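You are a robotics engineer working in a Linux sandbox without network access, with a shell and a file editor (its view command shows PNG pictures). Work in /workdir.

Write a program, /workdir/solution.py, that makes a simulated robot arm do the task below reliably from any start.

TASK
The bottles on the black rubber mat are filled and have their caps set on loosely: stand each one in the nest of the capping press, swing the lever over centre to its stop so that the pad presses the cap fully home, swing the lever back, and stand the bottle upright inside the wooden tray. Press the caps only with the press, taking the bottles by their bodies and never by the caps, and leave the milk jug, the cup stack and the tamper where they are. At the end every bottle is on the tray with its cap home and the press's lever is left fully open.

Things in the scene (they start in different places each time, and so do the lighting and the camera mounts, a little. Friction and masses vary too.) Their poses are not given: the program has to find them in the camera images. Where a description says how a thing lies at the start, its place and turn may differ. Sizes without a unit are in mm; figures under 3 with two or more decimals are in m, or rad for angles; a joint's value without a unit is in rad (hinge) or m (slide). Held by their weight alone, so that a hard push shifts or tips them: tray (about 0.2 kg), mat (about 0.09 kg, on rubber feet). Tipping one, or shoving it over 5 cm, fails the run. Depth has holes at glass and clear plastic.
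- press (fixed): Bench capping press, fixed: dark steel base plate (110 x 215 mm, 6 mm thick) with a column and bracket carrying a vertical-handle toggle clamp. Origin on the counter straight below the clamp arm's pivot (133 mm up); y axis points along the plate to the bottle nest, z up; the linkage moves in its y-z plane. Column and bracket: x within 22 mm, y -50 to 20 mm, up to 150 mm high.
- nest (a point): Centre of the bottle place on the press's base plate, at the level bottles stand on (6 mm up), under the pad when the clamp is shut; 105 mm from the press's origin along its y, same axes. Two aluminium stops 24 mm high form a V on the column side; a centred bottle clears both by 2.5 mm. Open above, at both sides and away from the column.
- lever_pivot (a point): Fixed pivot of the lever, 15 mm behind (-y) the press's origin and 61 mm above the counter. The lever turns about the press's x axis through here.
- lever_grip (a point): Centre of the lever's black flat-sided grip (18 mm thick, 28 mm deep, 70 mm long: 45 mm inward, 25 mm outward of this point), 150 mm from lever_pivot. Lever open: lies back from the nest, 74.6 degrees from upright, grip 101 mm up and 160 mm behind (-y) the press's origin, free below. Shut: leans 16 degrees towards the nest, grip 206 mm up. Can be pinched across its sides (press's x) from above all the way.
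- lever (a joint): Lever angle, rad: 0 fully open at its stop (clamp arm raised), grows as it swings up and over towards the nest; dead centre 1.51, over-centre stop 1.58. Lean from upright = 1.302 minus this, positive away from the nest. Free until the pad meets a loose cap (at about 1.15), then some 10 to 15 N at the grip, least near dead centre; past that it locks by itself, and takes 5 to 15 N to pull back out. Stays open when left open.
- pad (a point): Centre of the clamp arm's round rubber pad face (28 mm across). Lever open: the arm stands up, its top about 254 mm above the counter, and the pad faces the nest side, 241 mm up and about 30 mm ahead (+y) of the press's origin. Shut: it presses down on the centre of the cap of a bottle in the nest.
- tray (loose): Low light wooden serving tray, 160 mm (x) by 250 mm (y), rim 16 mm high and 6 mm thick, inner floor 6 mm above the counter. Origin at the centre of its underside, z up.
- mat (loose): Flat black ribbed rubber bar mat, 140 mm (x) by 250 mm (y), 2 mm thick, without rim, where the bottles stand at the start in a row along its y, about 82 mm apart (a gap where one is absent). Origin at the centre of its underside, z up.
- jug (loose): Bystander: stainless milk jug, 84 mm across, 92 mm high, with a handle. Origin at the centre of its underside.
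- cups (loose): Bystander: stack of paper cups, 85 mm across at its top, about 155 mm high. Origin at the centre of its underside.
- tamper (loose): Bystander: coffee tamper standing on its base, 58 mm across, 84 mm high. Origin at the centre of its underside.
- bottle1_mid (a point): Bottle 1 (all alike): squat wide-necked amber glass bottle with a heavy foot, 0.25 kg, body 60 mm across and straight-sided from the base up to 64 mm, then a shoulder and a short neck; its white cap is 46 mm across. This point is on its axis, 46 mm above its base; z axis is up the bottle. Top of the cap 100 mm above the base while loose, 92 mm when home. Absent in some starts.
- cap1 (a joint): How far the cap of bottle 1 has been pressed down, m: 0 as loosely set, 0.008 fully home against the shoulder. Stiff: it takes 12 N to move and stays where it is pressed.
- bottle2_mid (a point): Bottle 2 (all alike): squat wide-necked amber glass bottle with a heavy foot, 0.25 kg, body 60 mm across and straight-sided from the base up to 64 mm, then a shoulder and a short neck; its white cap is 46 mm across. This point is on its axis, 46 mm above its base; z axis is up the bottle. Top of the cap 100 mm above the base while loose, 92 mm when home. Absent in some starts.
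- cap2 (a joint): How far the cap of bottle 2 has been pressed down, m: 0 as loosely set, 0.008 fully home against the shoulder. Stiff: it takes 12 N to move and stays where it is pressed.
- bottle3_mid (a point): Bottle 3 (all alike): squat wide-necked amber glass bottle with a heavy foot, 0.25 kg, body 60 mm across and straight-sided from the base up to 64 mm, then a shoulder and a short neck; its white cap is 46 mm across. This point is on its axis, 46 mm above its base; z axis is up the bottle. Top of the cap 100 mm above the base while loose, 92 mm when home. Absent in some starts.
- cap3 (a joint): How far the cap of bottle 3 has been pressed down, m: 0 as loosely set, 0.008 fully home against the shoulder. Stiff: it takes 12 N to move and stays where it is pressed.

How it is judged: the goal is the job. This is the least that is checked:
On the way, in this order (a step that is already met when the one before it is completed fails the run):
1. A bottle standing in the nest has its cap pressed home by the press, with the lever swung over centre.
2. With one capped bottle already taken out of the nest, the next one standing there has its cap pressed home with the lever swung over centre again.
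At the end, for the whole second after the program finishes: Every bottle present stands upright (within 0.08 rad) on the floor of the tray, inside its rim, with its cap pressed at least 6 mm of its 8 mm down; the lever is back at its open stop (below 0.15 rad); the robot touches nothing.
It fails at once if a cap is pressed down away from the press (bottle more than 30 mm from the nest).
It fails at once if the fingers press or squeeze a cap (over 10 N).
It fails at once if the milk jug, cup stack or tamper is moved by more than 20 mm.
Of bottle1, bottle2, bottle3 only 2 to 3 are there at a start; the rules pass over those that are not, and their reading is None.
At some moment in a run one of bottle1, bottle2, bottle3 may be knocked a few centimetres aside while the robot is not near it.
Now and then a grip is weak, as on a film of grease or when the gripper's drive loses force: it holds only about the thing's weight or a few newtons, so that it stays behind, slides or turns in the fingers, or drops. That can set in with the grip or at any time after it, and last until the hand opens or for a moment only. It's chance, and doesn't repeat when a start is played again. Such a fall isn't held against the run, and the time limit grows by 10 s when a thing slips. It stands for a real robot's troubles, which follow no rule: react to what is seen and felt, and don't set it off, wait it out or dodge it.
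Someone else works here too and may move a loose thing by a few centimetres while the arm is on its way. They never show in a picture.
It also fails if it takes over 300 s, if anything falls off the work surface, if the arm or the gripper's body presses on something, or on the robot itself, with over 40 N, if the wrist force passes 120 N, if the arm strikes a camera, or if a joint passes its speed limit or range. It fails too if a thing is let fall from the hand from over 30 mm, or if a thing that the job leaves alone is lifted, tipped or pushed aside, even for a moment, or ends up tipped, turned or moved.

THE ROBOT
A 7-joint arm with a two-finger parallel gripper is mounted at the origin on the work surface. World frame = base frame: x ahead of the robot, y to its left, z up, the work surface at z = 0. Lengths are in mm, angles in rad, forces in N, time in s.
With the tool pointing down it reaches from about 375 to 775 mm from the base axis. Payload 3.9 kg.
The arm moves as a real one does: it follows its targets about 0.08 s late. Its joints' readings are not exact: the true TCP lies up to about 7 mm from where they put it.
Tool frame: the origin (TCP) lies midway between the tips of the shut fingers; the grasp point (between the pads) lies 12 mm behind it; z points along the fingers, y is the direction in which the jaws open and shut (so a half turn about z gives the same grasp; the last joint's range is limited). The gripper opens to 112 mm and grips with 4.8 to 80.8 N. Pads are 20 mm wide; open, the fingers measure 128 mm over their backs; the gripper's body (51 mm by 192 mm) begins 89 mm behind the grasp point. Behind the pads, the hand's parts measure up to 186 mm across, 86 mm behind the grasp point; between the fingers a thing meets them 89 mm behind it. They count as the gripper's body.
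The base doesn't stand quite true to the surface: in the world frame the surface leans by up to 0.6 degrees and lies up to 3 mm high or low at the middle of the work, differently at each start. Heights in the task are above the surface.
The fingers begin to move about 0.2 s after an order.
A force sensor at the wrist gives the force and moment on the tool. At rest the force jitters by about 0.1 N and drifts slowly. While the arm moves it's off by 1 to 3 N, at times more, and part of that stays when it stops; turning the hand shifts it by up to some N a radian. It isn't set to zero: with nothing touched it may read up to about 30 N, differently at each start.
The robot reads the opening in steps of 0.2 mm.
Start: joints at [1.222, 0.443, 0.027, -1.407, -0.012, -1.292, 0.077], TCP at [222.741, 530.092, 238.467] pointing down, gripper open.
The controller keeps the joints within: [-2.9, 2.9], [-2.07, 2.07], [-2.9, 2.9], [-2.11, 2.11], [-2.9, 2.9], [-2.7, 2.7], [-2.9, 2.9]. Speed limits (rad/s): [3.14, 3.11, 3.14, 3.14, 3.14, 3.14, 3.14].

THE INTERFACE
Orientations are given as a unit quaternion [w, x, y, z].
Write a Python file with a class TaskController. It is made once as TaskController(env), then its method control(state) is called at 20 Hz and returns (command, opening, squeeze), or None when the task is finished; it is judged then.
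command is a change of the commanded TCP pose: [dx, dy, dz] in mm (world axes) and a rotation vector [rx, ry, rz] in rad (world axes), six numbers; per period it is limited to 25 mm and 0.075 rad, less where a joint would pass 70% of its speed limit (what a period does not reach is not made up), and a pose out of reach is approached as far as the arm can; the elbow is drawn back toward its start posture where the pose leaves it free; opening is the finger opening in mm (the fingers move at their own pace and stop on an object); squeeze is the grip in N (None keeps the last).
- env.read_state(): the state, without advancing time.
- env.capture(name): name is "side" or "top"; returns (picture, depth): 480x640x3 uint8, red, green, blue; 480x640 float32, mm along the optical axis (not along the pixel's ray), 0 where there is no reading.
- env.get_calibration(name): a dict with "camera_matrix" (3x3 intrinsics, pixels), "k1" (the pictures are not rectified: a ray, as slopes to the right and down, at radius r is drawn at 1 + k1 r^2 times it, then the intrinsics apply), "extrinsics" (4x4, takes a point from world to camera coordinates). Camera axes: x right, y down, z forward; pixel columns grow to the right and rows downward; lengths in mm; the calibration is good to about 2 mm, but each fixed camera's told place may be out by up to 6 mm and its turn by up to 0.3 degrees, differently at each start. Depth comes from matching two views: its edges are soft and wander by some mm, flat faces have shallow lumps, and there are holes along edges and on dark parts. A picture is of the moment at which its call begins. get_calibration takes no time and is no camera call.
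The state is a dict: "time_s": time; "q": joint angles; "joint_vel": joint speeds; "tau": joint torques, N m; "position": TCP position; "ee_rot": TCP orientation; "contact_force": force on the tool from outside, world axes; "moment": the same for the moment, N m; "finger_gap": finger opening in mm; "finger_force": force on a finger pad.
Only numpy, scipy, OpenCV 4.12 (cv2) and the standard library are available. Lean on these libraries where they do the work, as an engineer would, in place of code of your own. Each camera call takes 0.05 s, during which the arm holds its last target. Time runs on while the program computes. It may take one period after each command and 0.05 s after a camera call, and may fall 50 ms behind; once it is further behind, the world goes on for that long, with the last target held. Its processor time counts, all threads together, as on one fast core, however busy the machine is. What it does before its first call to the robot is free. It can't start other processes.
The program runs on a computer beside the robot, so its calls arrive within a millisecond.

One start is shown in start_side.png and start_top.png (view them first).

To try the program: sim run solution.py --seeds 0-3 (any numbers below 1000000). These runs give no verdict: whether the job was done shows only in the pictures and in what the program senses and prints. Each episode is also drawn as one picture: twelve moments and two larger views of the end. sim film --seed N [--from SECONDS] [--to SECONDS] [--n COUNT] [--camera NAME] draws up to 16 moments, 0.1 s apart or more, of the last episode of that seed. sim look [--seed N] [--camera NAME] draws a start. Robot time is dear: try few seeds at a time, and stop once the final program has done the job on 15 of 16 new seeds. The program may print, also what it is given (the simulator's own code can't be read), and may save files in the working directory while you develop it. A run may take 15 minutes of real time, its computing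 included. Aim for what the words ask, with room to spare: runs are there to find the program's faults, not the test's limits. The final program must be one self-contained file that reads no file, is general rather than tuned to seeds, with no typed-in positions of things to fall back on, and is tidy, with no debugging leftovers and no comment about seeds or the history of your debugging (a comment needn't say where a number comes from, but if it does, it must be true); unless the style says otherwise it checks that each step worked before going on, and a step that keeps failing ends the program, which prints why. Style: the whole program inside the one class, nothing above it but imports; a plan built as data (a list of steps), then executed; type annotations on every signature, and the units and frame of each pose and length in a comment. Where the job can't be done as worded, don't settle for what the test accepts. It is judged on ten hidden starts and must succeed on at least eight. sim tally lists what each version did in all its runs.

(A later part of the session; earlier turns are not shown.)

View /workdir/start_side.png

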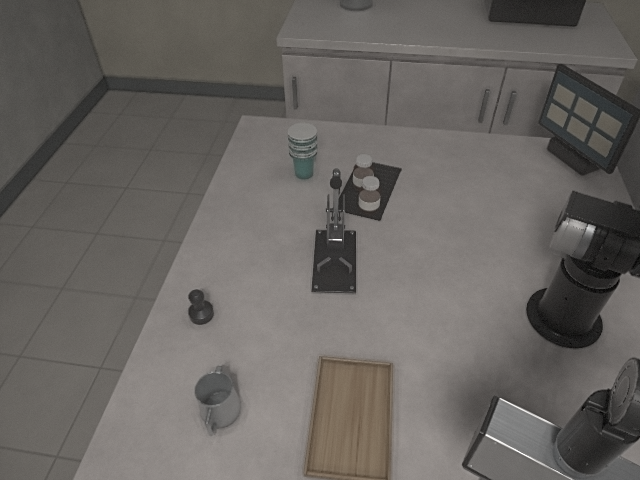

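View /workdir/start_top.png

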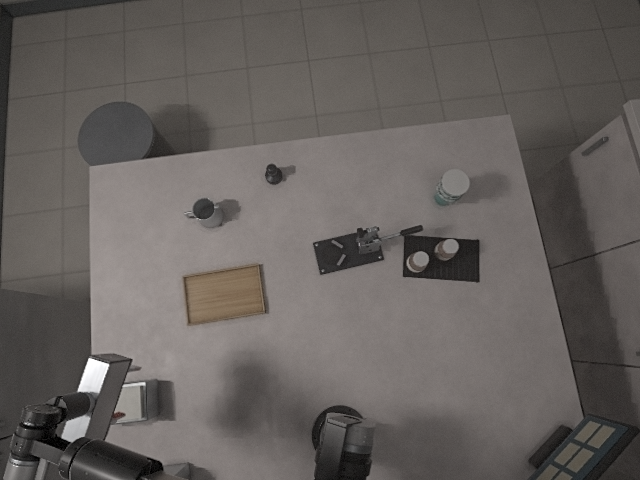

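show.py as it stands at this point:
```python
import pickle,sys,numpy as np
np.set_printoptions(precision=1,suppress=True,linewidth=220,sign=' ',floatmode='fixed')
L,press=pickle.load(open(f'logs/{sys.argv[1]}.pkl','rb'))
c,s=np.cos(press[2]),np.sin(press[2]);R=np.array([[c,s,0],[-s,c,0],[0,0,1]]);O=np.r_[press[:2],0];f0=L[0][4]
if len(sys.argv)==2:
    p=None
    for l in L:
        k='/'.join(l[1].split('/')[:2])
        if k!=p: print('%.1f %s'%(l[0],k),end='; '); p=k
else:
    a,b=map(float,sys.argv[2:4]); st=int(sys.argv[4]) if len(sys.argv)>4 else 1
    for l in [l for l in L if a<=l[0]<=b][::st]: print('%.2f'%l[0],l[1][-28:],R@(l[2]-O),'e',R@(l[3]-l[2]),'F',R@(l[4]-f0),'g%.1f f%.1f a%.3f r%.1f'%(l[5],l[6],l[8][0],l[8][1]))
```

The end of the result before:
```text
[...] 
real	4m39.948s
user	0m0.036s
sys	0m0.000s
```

View /workdir/pics/film_13_2.png

```bash
cd /workdir; python3 show.py 0 3.5 15.5 3; echo; python3 show.py 0 29.8 37 2
```

```bash
cd /workdir; python3 show.py 0 43.5 61.5 3; echo;  python3 show.py 0 68.5 71.5 1; echo;  python3 show.py 0 95.5 97.6 1
```

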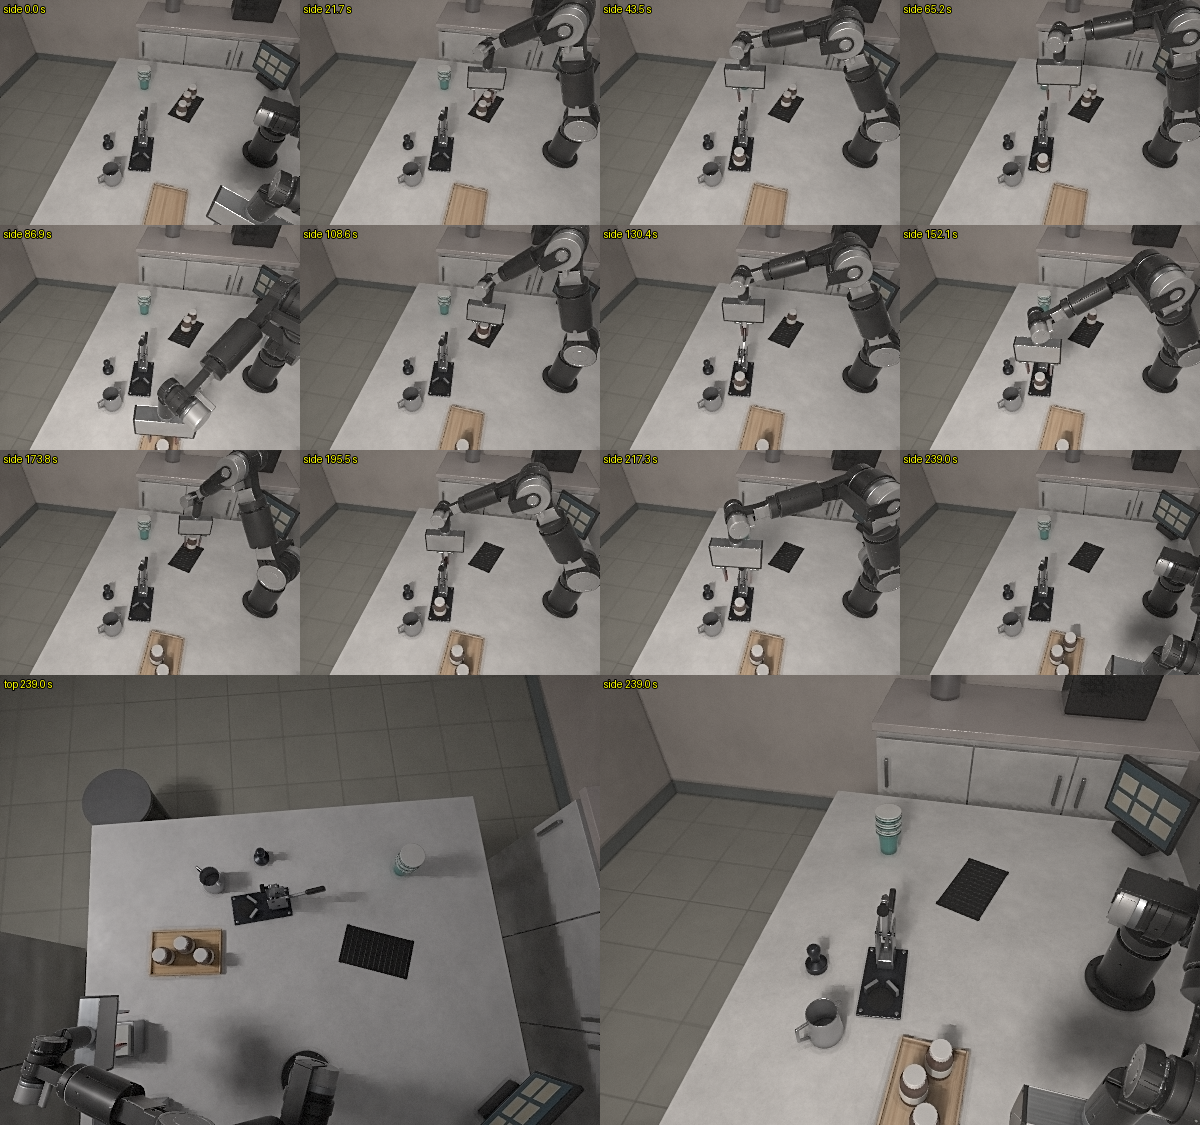

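```text
3.50 feel_nest/travel/move/wait [   0.0  112.3  183.2] e [-0.0  0.7 -3.2] F [ 0.2 -0.2  0.2] g0.5 f0.0 a2.061 r185.0
3.65 l_nest/travel/move/trim_pose [ -0.1 114.0 182.1] e [ 0.1 -1.0 -2.1] F [ 0.1  0.0  0.0] g0.5 f0.0 a2.072 r185.3
3.80 l_nest/travel/move/trim_pose [ -0.1 114.4 181.1] e [ 0.1 -1.4 -1.1] F [ 0.2  0.5  0.4] g0.5 f0.0 a2.077 r184.9
3.95 feel_nest/move [   0.1  113.7  180.7] e [-0.1 -0.7 -6.5] F [ 0.3  0.4  0.6] g0.5 f0.0 a2.076 r184.2
4.10 feel_nest/move [   2.1  114.0  174.1] e [ -2.1  -1.0 -22.9] F [ 0.5  0.0  1.5] g0.5 f0.0 a2.103 r179.6
4.25 feel_nest/move [   1.8  114.4  146.3] e [ -1.8  -1.4 -35.6] F [ 0.5  0.6  1.3] g0.5 f0.0 a2.228 r161.9
4.40 feel_nest/move [   1.8  115.2  103.3] e [ -1.8  -2.2 -36.9] F [-1.4  0.2 -0.4] g0.5 f0.0 a2.478 r141.0
4.55 feel_nest/move [   0.6  115.7   59.6] e [ -0.6  -2.7 -22.1] F [-0.1  0.9 -1.6] g0.5 f0.0 a2.792 r131.1
4.70 feel_nest/move [   0.2  114.9   33.5] e [-0.2 -1.9 -7.5] F [-0.0  0.0 -0.1] g0.5 f0.0 a2.992 r130.8
4.85 feel_nest/move/wait [   0.3  112.7   25.8] e [-0.3  0.3  0.2] F [ 0.1  0.5 -0.5] g0.5 f0.0 a3.052 r129.8
5.00 eel_nest/touch/resting_force [   0.8  111.9   25.9] e [-0.8  1.1  0.1] F [ 0.2  0.2 -0.1] g0.5 f0.0 a3.053 r128.9
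5.15 feel_nest/touch [   0.0  112.6   25.6] e [-0.0  0.4 -0.6] F [-0.1  0.1 -0.1] g0.5 f0.0 a3.054 r129.8
5.30 feel_nest/touch [   0.3  113.2   25.2] e [-0.3 -0.2 -1.7] F [ 0.1  0.5 -0.2] g0.5 f0.0 a3.056 r130.4
5.45 feel_nest/touch [   0.7  113.3   24.9] e [-0.7 -0.3 -2.9] F [ 0.2  0.2  0.1] g0.5 f0.0 a3.058 r130.6
5.60 feel_nest/touch [   1.0  113.3   24.2] e [-1.0 -0.3 -3.7] F [ 0.1  0.7  0.3] g0.5 f0.0 a3.064 r130.7
5.75 feel_nest/touch [   0.5  113.1   21.6] e [-0.5 -0.1 -2.6] F [ 0.3 -0.0  0.1] g0.5 f0.0 a3.083 r131.0
5.90 feel_nest/touch [   0.3  113.0   19.6] e [-0.3 -0.0 -2.1] F [ 0.2  0.1  0.2] g0.5 f0.0 a3.099 r131.4
6.05 feel_nest/touch [   0.3  113.0   17.9] e [-0.3  0.0 -1.9] F [-0.3  0.5  0.4] g0.5 f0.0 a3.111 r131.7
6.20 feel_nest/touch [   0.2  112.9   16.4] e [-0.2  0.1 -1.9] F [ 0.4  0.5 -0.1] g0.5 f0.0 a3.122 r132.0
6.35 feel_nest/touch [   0.2  112.9   14.9] e [-0.2  0.1 -1.9] F [ 0.2  0.8  0.2] g0.5 f0.0 a3.133 r132.3
6.50 feel_nest/touch [   0.2  112.8   13.4] e [-0.2  0.2 -1.9] F [ 0.0  0.1 -0.1] g0.5 f0.0 a3.144 r132.7
6.65 feel_nest/touch [   0.2  112.8   11.9] e [-0.2  0.2 -1.9] F [-0.0  0.1 -0.4] g0.5 f0.0 a3.155 r133.0
6.80 feel_nest/touch [   0.2  113.3   10.4] e [-0.2 -0.3 -1.9] F [ 0.7  0.5  0.0] g0.5 f0.1 a3.165 r134.0
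6.95 feel_nest/move [   0.2  113.3    6.0] e [-0.0  0.0  4.7] F [-2.1 -0.7 11.1] g0.5 f5.7 a3.196 r135.3
7.10 feel_nest/move [ -2.4 113.0   7.4] e [  2.6   0.2  12.6] F [ 0.2  0.3  0.0] g0.5 f0.0 a3.187 r134.6
7.25 feel_nest/move/wait [ -2.1 113.6  15.9] e [ 2.3 -0.3  4.1] F [-0.0  0.2  0.7] g0.5 f0.0 a3.124 r132.8
7.40 feel_nest/move/trim_pose [ -0.9 114.1  18.5] e [ 1.0 -0.8  1.5] F [-0.1  0.3 -0.0] g0.5 f0.0 a3.105 r132.6
7.55 eel_nest/move/trim_pose/wait [   0.1  113.9   20.2] e [ 0.0 -0.6 -0.2] F [ 0.3  0.3  0.1] g0.5 f0.0 a3.092 r132.1
7.70 eel_nest/move/trim_pose/wait [   1.4  112.9   22.0] e [-1.3  0.4 -2.0] F [ 0.2  0.5 -0.1] g0.5 f0.0 a3.081 r130.7
7.85 eel_nest/move/trim_pose/wait [   1.4  112.5   22.1] e [-1.3  0.7 -2.1] F [ 0.0  0.2 -0.1] g0.5 f0.0 a3.081 r130.4
8.00 eel_nest/move/trim_pose/wait [   1.4  112.9   22.0] e [-1.2  0.3 -2.0] F [ 0.2  0.4  0.1] g0.5 f0.0 a3.081 r130.8
8.15 feel_nest/move/trim_pose [   1.4  113.3   22.0] e [-1.2 -0.0 -2.0] F [ 0.4  0.4 -0.0] g0.5 f0.0 a3.080 r131.1
8.30 eel_nest/move/trim_pose/wait [   1.4  113.3   22.0] e [-1.2 -0.0 -2.0] F [ 0.1  0.5  0.1] g0.5 f0.0 a3.080 r131.1
8.45 feel_nest/move/trim_pose [   0.7  113.1   21.5] e [-0.5  0.2 -1.5] F [ 0.5 -0.1 -0.2] g0.5 f0.0 a3.084 r131.0
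8.60 feel_nest/move [ -0.4 112.8  19.5] e [ 0.5 -5.1  0.5] F [ 0.4  0.3 -0.3] g0.5 f0.0 a3.099 r131.2
8.75 feel_nest/move/wait [ -1.4 107.8  18.0] e [ 1.4 -2.8  2.0] F [ 0.5  0.0 -0.7] g0.5 f0.0 a3.120 r126.7
8.90 feel_nest/move/wait [ -1.5 105.1  17.6] e [ 1.5 -0.1  2.4] F [ 0.3  0.4 -0.1] g0.5 f0.0 a3.129 r124.2
9.05 eel_nest/move/trim_pose/wait [ -1.4 105.1  17.6] e [ 1.4 -0.1  2.4] F [ 0.3  0.2  0.0] g0.5 f0.0 a3.129 r124.2
9.20 eel_nest/move/trim_pose/wait [ -1.4 105.1  17.6] e [ 1.4 -0.1  2.4] F [ 0.2  0.5  0.0] g0.5 f0.0 a3.129 r124.2
9.35 feel_nest/move/trim_pose [ -1.4 105.1  17.5] e [ 1.4 -0.1  2.5] F [ 0.3  0.4 -0.1] g0.5 f0.0 a3.129 r124.2
9.50 eel_nest/move/trim_pose/wait [ -0.5 105.3  19.7] e [ 0.5 -0.3  0.3] F [ 0.2  0.0 -0.1] g0.5 f0.0 a3.111 r123.9
9.65 eel_nest/touch/resting_force [   0.2  105.2   21.3] e [-0.2 -0.2 -1.3] F [-0.2 -0.1 -0.0] g0.5 f0.0 a3.099 r123.3
9.80 feel_nest/touch [   1.4  105.1   22.2] e [-1.1 -0.4 -2.2] F [ 0.3  0.1  0.0] g0.5 f0.0 a3.092 r123.0
9.95 feel_nest/touch [   2.6  104.7   23.0] e [-1.2 -1.1 -3.0] F [-0.0  0.3 -0.2] g0.5 f0.0 a3.087 r122.5
10.10 feel_nest/touch [   3.8  103.4   24.0] e [-1.4 -0.9 -4.0] F [ 0.1  0.3 -0.2] g0.5 f0.0 a3.081 r121.0
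10.25 feel_nest/touch [   5.1  102.2   24.9] e [-1.6 -0.7 -4.9] F [ 0.1 -0.1 -0.1] g0.5 f0.0 a3.076 r119.7
10.40 feel_nest/touch [   6.5  101.0   25.8] e [-1.9 -0.6 -5.8] F [-0.2  0.4 -0.1] g0.5 f0.0 a3.070 r118.3
10.55 feel_nest/touch [  7.5  99.8  25.6] e [-1.8 -0.4 -5.6] F [ 0.2  0.6 -0.1] g0.5 f0.0 a3.074 r117.1
10.70 feel_nest/touch [  7.9  97.9  24.1] e [-1.2  0.4 -4.1] F [ 0.6  0.9 -0.0] g0.5 f0.0 a3.090 r115.6
10.85 feel_nest/touch [  8.8  96.8  23.4] e [-1.0  0.5 -3.4] F [ 0.1  0.1  0.1] g0.5 f0.0 a3.098 r114.7
11.00 feel_nest/touch [  9.7  96.5  23.1] e [-0.9 -0.3 -3.1] F [ 0.2  0.4 -0.0] g0.5 f0.0 a3.101 r114.4
11.15 feel_nest/touch [ 10.7  95.5  23.0] e [-0.8 -0.4 -3.0] F [ 0.0  0.4 -0.2] g0.5 f0.0 a3.104 r113.5
11.30 feel_nest/touch [ 11.1  95.2  22.9] e [-0.1 -1.2 -2.9] F [-2.9  2.8  2.1] g0.5 f1.9 a3.106 r113.3
11.45 feel_nest/move [ 14.5  91.7  23.3] e [-2.7  2.5 -1.0] F [-2.5  2.8 -2.7] g0.5 f1.8 a3.109 r109.7
11.60 feel_nest/move [ 12.9  93.1  22.3] e [-10.1   9.4  -1.7] F [ 0.9 -0.7  0.1] g0.5 f0.0 a3.115 r111.3
11.75 feel_nest/move/wait [   3.1  102.2   20.6] e [-3.1  2.8 -0.6] F [-0.1  1.2  0.1] g0.5 f0.0 a3.111 r120.6
11.90 feel_nest/move/wait [   2.0  104.4   22.4] e [-2.0  0.6 -2.4] F [ 0.1  0.4  0.5] g0.5 f0.0 a3.092 r122.3
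12.05 feel_nest/move/trim_pose [   2.2  104.3   22.9] e [-2.2  0.7 -2.9] F [ 0.3  0.1  0.1] g0.5 f0.0 a3.088 r122.1
12.20 eel_nest/move/trim_pose/wait [   0.1  104.9   21.6] e [-0.1  0.1 -1.6] F [-0.0  0.2  0.0] g0.5 f0.0 a3.097 r123.0
12.35 feel_nest/move/trim_pose [ -0.1 105.3  21.5] e [ 0.1 -0.3 -1.5] F [ 0.4  0.2  0.0] g0.5 f0.0 a3.097 r123.4
12.50 eel_nest/move/trim_pose/wait [ -0.1 105.3  21.5] e [ 0.1 -0.3 -1.5] F [ 0.2  0.1 -0.1] g0.5 f0.0 a3.097 r123.4
12.65 eel_nest/move/trim_pose/wait [ -0.3 105.3  21.1] e [ 0.3 -0.3 -1.1] F [ 0.3  0.2  0.4] g0.5 f0.0 a3.101 r123.5
12.80 eel_nest/touch/resting_force [ -0.9 105.1  19.4] e [ 0.9 -0.1  0.6] F [ 0.4  0.6  0.1] g0.5 f0.0 a3.114 r123.7
12.95 feel_nest/touch [ -1.2 105.1  18.7] e [ 0.2 -1.1  1.3] F [ 0.2  0.0  0.2] g0.5 f0.0 a3.120 r123.8
13.10 feel_nest/touch [ -0.7 105.2  18.6] e [-1.4 -2.3  1.4] F [ 0.6  0.5  0.5] g0.5 f0.0 a3.120 r124.0
13.25 feel_nest/touch [ -3.1 104.6  17.0] e [-0.1 -2.8  3.0] F [ 0.0  0.9  0.4] g0.5 f0.0 a3.134 r123.8
13.40 feel_nest/touch [ -5.1 103.4  15.6] e [ 0.9 -2.7  4.4] F [ 0.3  0.2  0.2] g0.5 f0.0 a3.148 r123.1
13.55 feel_nest/touch [ -6.2 102.6  16.3] e [ 0.9 -2.9  3.7] F [-0.1  0.6 -0.2] g0.5 f0.0 a3.144 r122.1
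13.70 feel_nest/touch [ -6.5 100.7  17.8] e [ 0.1 -2.1  2.2] F [ 0.1  0.1 -0.1] g0.5 f0.0 a3.136 r119.8
13.85 feel_nest/touch [-7.2 98.9 18.4] e [-0.2 -1.3  1.6] F [ 0.2  0.0 -0.1] g0.5 f0.0 a3.135 r117.9
14.00 feel_nest/touch [-8.2 97.6 18.6] e [-0.3 -1.0  1.4] F [ 0.1  0.1 -0.1] g0.5 f0.0 a3.137 r116.6
14.15 feel_nest/touch [-9.2 96.4 18.6] e [-0.3 -1.0  1.4] F [ 0.4  0.4  0.0] g0.5 f0.0 a3.139 r115.5
14.30 feel_nest/touch [-10.3  95.4  18.6] e [-0.3 -1.0  1.4] F [ 0.5  0.6 -0.1] g0.5 f0.0 a3.141 r114.5
14.45 feel_nest/touch [-11.3  94.3  18.6] e [-0.3 -1.0  1.4] F [ 0.3  0.5  0.1] g0.5 f0.0 a3.144 r113.5
14.60 feel_nest/touch [-12.4  93.3  18.6] e [-0.3 -1.0  1.4] F [ 0.1  0.6  0.1] g0.5 f0.0 a3.146 r112.4
14.75 feel_nest/touch [-13.5  92.2  18.6] e [-0.3 -1.0  1.4] F [ 0.4  0.2  0.2] g0.5 f0.0 a3.149 r111.4
14.90 feel_nest/touch [-14.1  91.5  18.7] e [-0.7 -1.3  1.3] F [ 1.3  1.6 -0.3] g0.5 f0.8 a3.150 r110.7
15.05 feel_nest/touch [-14.3  91.4  18.8] e [ 0.0  0.0  0.0] F [ 4.3  3.9 -2.0] g0.5 f2.6 a3.149 r110.6
15.20 feel_nest/move [-14.2  91.4  18.9] e [ 5.2  5.1  0.4] F [ 2.2  3.9 -3.1] g0.5 f1.8 a3.149 r110.5
15.35 feel_nest/move [-6.7 93.8 22.0] e [ 5.8 10.3 -2.0] F [-0.4  0.8  1.0] g0.5 f0.0 a3.116 r112.1
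15.50 feel_nest/move/wait [   0.4  100.4   20.4] e [-0.4  4.6 -0.4] F [ 0.3  1.1  0.2] g0.5 f0.0 a3.116 r118.9

29.80 load/carry/move/wait [   0.1  114.8   75.4] e [-0.1  1.2 -0.4] F [-0.1 -0.2 -3.0] g59.4 f34.9 a2.672 r132.5
29.90 ad/lower/touch/resting_force [   0.3  114.9   75.5] e [-0.3  1.1 -0.5] F [-0.1  0.4 -3.1] g59.4 f34.9 a2.672 r132.6
30.00 ad/lower/touch/resting_force [   0.4  114.9   75.5] e [-0.4  1.1 -0.5] F [-0.2  0.4 -2.9] g59.4 f34.9 a2.672 r132.6
30.10 load/lower/touch [   0.5  115.0   75.5] e [-0.5  1.0 -2.5] F [ 0.2  0.3 -2.9] g59.4 f34.9 a2.672 r132.6
30.20 load/lower/touch [   0.6  115.0   74.8] e [-0.6  1.0 -3.8] F [-0.1  0.5 -3.1] g59.4 f34.9 a2.677 r132.6
30.30 load/lower/touch [   1.0  115.2   74.2] e [-1.0  0.8 -5.2] F [ 0.3  0.6 -3.2] g59.4 f34.9 a2.681 r132.6
30.40 load/lower/touch [   1.5  115.3   73.6] e [-1.5  0.7 -6.6] F [ 0.3  0.2 -2.6] g59.4 f34.9 a2.686 r132.6
30.50 load/lower/touch [   1.5  115.4   71.3] e [-1.5  0.6 -6.3] F [ 0.1  0.2 -2.8] g59.4 f34.9 a2.704 r132.2
30.60 load/lower/touch [   0.9  115.2   67.8] e [-0.9  0.8 -4.8] F [ 0.5  0.5 -3.5] g59.4 f34.9 a2.730 r131.6
30.70 load/lower/touch [   0.5  115.2   64.6] e [-0.5  0.8 -3.6] F [-0.6  0.3 -3.0] g59.4 f34.9 a2.753 r131.1
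30.80 load/lower/touch [   0.3  115.2   62.1] e [-0.3  0.8 -3.1] F [ 0.0  0.1 -2.9] g59.4 f34.9 a2.773 r130.8
30.90 load/lower/touch [   0.2  115.2   59.8] e [-0.2  0.8 -2.8] F [-0.0 -0.0 -2.9] g59.4 f34.9 a2.790 r130.6
31.00 load/lower/touch [   0.2  115.2   57.7] e [-0.2  0.8 -2.7] F [ 0.2  0.2 -2.8] g59.4 f34.9 a2.806 r130.5
31.10 load/lower/touch [   0.2  115.1   55.7] e [-0.2  0.9 -2.7] F [ 0.1  0.2 -3.0] g59.4 f34.9 a2.822 r130.3
31.20 load/lower/touch [   0.3  114.9   53.7] e [-0.3  1.1 -2.7] F [ 0.3  0.1 -3.1] g59.4 f34.9 a2.837 r130.0
31.30 load/lower/touch [   0.3  114.9   51.7] e [-0.3  1.1 -2.7] F [ 0.3 -0.1 -3.0] g59.4 f34.9 a2.852 r129.9
31.40 load/lower/touch [   0.3  114.8   49.7] e [-0.3  1.2 -2.7] F [ 0.1  0.4 -3.1] g59.4 f34.9 a2.867 r129.9
31.50 load/lower/touch [   0.3  114.8   47.7] e [-0.3  1.2 -2.7] F [-0.1  0.3 -3.1] g59.4 f34.9 a2.883 r129.8
31.60 load/lower/touch [   0.3  114.8   45.7] e [-0.3  1.2 -2.7] F [ 0.2  0.0 -3.2] g59.4 f34.9 a2.898 r129.8
31.70 load/lower/touch [   0.3  114.8   43.7] e [-0.3  1.2 -2.7] F [ 0.1  0.4 -2.8] g59.4 f34.9 a2.914 r129.9
31.80 load/lower/touch [   0.3  114.8   41.7] e [-0.3  1.2 -2.7] F [ 0.2 -0.1 -3.0] g59.4 f34.9 a2.929 r130.0
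31.90 load/lower/touch [   0.3  114.8   39.7] e [-0.3  1.2 -2.7] F [ 0.0  0.4 -3.0] g59.4 f34.9 a2.944 r130.1
32.00 load/lower/touch [   0.3  114.8   37.7] e [-0.3  1.2 -2.7] F [-0.1  0.4 -3.1] g59.4 f34.9 a2.960 r130.3
32.10 load/lower/touch [   0.3  114.8   35.7] e [-0.3  1.2 -2.2] F [-0.2  0.3 -3.2] g59.4 f34.9 a2.975 r130.5
32.20 load/lower/move [   0.4  114.5   35.1] e [-0.0  0.0  0.0] F [-1.7  0.5 12.6] g59.4 f34.8 a2.980 r130.3
32.30 load/lower/move/wait [   0.3  114.5   35.1] e [-0.0  0.0  0.0] F [-1.6  0.3 12.7] g59.4 f34.8 a2.980 r130.3
32.40 load/lower/move/wait [   0.4  114.5   35.1] e [-0.0  0.0  0.0] F [-1.6  0.2 12.5] g59.4 f34.8 a2.980 r130.3
32.50 load/move [   0.4  114.5   35.1] e [-0.0  0.0  1.9] F [-1.7  0.3 12.5] g59.4 f34.8 a2.979 r130.3
32.60 load/move/wait [   0.4  114.5   35.1] e [-0.0 -0.0  2.5] F [-1.5  0.4 12.7] g59.4 f34.8 a2.980 r130.3
32.70 load/move/wait [   0.3  114.5   35.1] e [ 0.0  0.0  2.5] F [-0.8  0.6 12.0] g59.4 f34.8 a2.979 r130.3
32.80 load/move/trim_pose [   0.3  114.5   35.1] e [ 0.0  0.0  2.5] F [-0.8  0.6 12.1] g59.4 f34.8 a2.979 r130.3
32.90 load/move/trim_pose/wait [   0.3  114.5   35.1] e [ 0.0  0.0  2.5] F [  0.6   0.9  10.6] g59.4 f34.9 a2.979 r130.3
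33.00 load/move/trim_pose/wait [ -0.6 114.2  35.1] e [ 0.9  0.3  2.5] F [ 1.4  0.5  7.3] g59.4 f34.9 a2.980 r130.0
33.10 load/move/trim_pose/wait [ -0.7 114.2  35.1] e [ 1.0  0.3  2.5] F [ 1.1  0.5  6.8] g59.4 f34.9 a2.980 r130.0
33.20 load/move/trim_pose [ -0.7 114.2  35.1] e [ 1.0  0.3  2.5] F [ 1.5  0.7  6.9] g59.4 f34.9 a2.980 r130.0
33.30 load/move/trim_pose/wait [ -1.3 114.1  35.4] e [ 1.7  0.4  2.2] F [ 0.6  0.7 -2.9] g59.4 f34.9 a2.978 r129.8
33.40 load/move/trim_pose/wait [ -2.2 113.9  36.6] e [ 2.6  0.6  1.0] F [-0.3  0.0 -3.1] g59.4 f34.9 a2.968 r129.5
33.50 load/move/trim_pose [ -0.9 115.1  38.8] e [ 1.2 -0.6 -1.2] F [-0.1  0.4 -2.5] g59.4 f34.9 a2.951 r130.5
33.60 load/move/trim_pose [   0.3  114.9   40.7] e [ 0.1 -0.4 -3.1] F [ 0.0  0.6 -2.9] g59.4 f34.9 a2.937 r130.2
33.70 load/touch/resting_force [   1.0  114.3   41.9] e [-0.6  0.2 -4.3] F [-0.2  0.4 -2.9] g59.4 f34.9 a2.928 r129.5
33.80 load/touch/resting_force [   1.4  113.9   42.5] e [-1.0  0.6 -4.9] F [ 0.1  0.3 -2.8] g59.4 f34.9 a2.923 r129.1
33.90 load/touch [   1.6  113.7   42.8] e [-1.2 -0.2 -5.2] F [-0.1  0.4 -2.9] g59.4 f34.9 a2.921 r128.9
34.00 load/touch [   1.8  113.1   43.0] e [-1.4 -0.5 -5.4] F [-0.1  0.2 -3.1] g59.4 f34.9 a2.919 r128.2
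34.10 load/touch [   2.1  112.0   43.3] e [-1.8 -0.5 -5.7] F [ 0.4  0.6 -2.8] g59.4 f34.9 a2.918 r127.1
34.20 load/touch [   2.4  111.1   43.5] e [-2.0 -0.6 -5.9] F [ 0.3  0.2 -3.0] g59.4 f34.9 a2.916 r126.2
34.30 load/touch [   2.4  110.6   43.7] e [-2.1 -1.1 -6.1] F [-0.7  1.7 -3.0] g59.4 f34.9 a2.915 r125.8
34.40 load/touch [   2.4  110.4   43.8] e [-2.1 -1.9 -6.2] F [-2.5  3.8 -2.9] g59.4 f34.9 a2.914 r125.5
34.50 load/touch [   2.3  110.2   43.8] e [-2.0 -2.7 -6.2] F [-2.8  4.6 -3.0] g59.4 f34.9 a2.914 r125.3
34.60 load/move [   1.8  109.7   43.7] e [ 0.2  1.1 -0.1] F [-2.3  5.1 -4.6] g59.4 f34.9 a2.915 r124.8
34.70 load/move [   1.5  109.5   47.5] e [ 0.5  4.0 -3.8] F [-2.0  2.6 -3.2] g59.4 f34.9 a2.885 r124.5
34.80 load/move/wait [   2.1  110.0   48.7] e [-0.0  3.5 -5.0] F [-2.8  2.7 -3.1] g59.4 f34.9 a2.875 r125.0
34.90 load/move/wait [   2.5  110.5   49.0] e [-0.5  2.9 -5.3] F [-2.6  1.9 -3.4] g59.4 f34.9 a2.873 r125.5
35.00 load/move/trim_pose [   3.2  111.4   49.4] e [-1.1  2.1 -5.7] F [-1.0  1.0 -2.8] g59.4 f34.9 a2.869 r126.4
35.10 load/move/trim_pose [   3.5  111.8   49.7] e [-1.4  1.6 -6.0] F [-0.0  0.3 -3.1] g59.4 f34.9 a2.868 r126.8
35.20 load/move/trim_pose [   3.5  112.4   49.7] e [-1.4  1.1 -6.0] F [-0.1  0.4 -3.1] g59.4 f34.9 a2.867 r127.4
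35.30 load/move/trim_pose/wait [   4.0  113.9   49.4] e [-1.9 -0.4 -5.7] F [ 0.0  0.2 -2.8] g59.4 f34.9 a2.870 r128.9
35.40 load/move/trim_pose/wait [   4.6  116.3   48.0] e [-2.5 -2.9 -4.3] F [-0.1  1.0 -2.8] g59.4 f34.9 a2.881 r131.3
35.50 load/move/trim_pose [   4.5  116.4   47.1] e [-2.4 -3.0 -3.4] F [ 0.5  0.6 -2.9] g59.4 f34.9 a2.888 r131.4
35.60 load/touch/resting_force [   3.3  116.1   45.5] e [-1.3 -2.7 -1.8] F [-0.0  0.2 -2.9] g59.4 f34.9 a2.899 r131.2
35.70 load/touch [   2.6  115.7   44.3] e [-0.5 -2.2 -1.2] F [-0.1  0.3 -3.2] g59.4 f34.9 a2.908 r130.8
35.80 load/touch [   2.3  115.6   43.4] e [-0.2 -2.2 -1.3] F [ 0.4  0.3 -2.9] g59.4 f34.9 a2.915 r130.7
35.90 load/touch [   2.0  115.6   42.1] e [ 0.1 -2.1 -0.9] F [ 0.3  0.5 -3.1] g59.4 f34.9 a2.926 r130.7
36.00 load/touch [   1.8  115.5   40.8] e [ 0.3 -2.1 -0.6] F [ 0.4  0.4 -2.8] g59.4 f34.9 a2.936 r130.8
36.10 load/touch [   1.7  115.5   39.6] e [ 0.3 -2.1 -0.5] F [ 0.3  0.7 -3.2] g59.4 f34.9 a2.944 r130.9
36.20 load/touch [   1.7  115.6   38.6] e [ 0.4 -2.1  0.1] F [ 0.2  0.5 -3.0] g59.4 f34.9 a2.952 r131.0
36.30 load/touch [   1.6  115.4   37.9] e [ 0.4 -1.9  0.8] F [-0.1  0.6 -3.3] g59.4 f34.9 a2.958 r130.8
36.40 load/release/set_fingers [   1.7  114.8   37.9] e [ 0.4 -1.3  0.8] F [-0.2  0.4 -3.3] g59.4 f34.9 a2.958 r130.2
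36.50 load/release/set_fingers [   1.7  114.7   37.9] e [ 0.4 -1.2  0.8] F [ 0.1  0.4 -3.1] g59.4 f34.9 a2.958 r130.2
36.60 load/release/set_fingers [   1.8  114.7   38.0] e [ 0.3 -1.2  0.7] F [ 0.5  0.3  0.4] g62.2 f0.0 a2.958 r130.2
36.70 load/release/set_fingers [   1.7  114.7   37.9] e [ 0.3 -1.2  0.7] F [ 0.1  0.3  0.5] g73.0 f0.0 a2.958 r130.2
36.80 load/release/set_fingers [   1.7  114.7   37.9] e [ 0.4 -1.2  0.8] F [-0.0  0.4 -0.1] g83.5 f0.0 a2.958 r130.1
36.90 load/release/set_fingers [   1.7  114.7   37.9] e [ 0.3 -1.2  0.8] F [-0.2  0.4 -0.1] g85.6 f0.0 a2.958 r130.2
37.00 load/release/set_fingers [   1.7  114.7   37.9] e [ 0.3 -1.2  0.8] F [ 0.1  0.6  0.0] g85.9 f0.0 a2.958 r130.2
```

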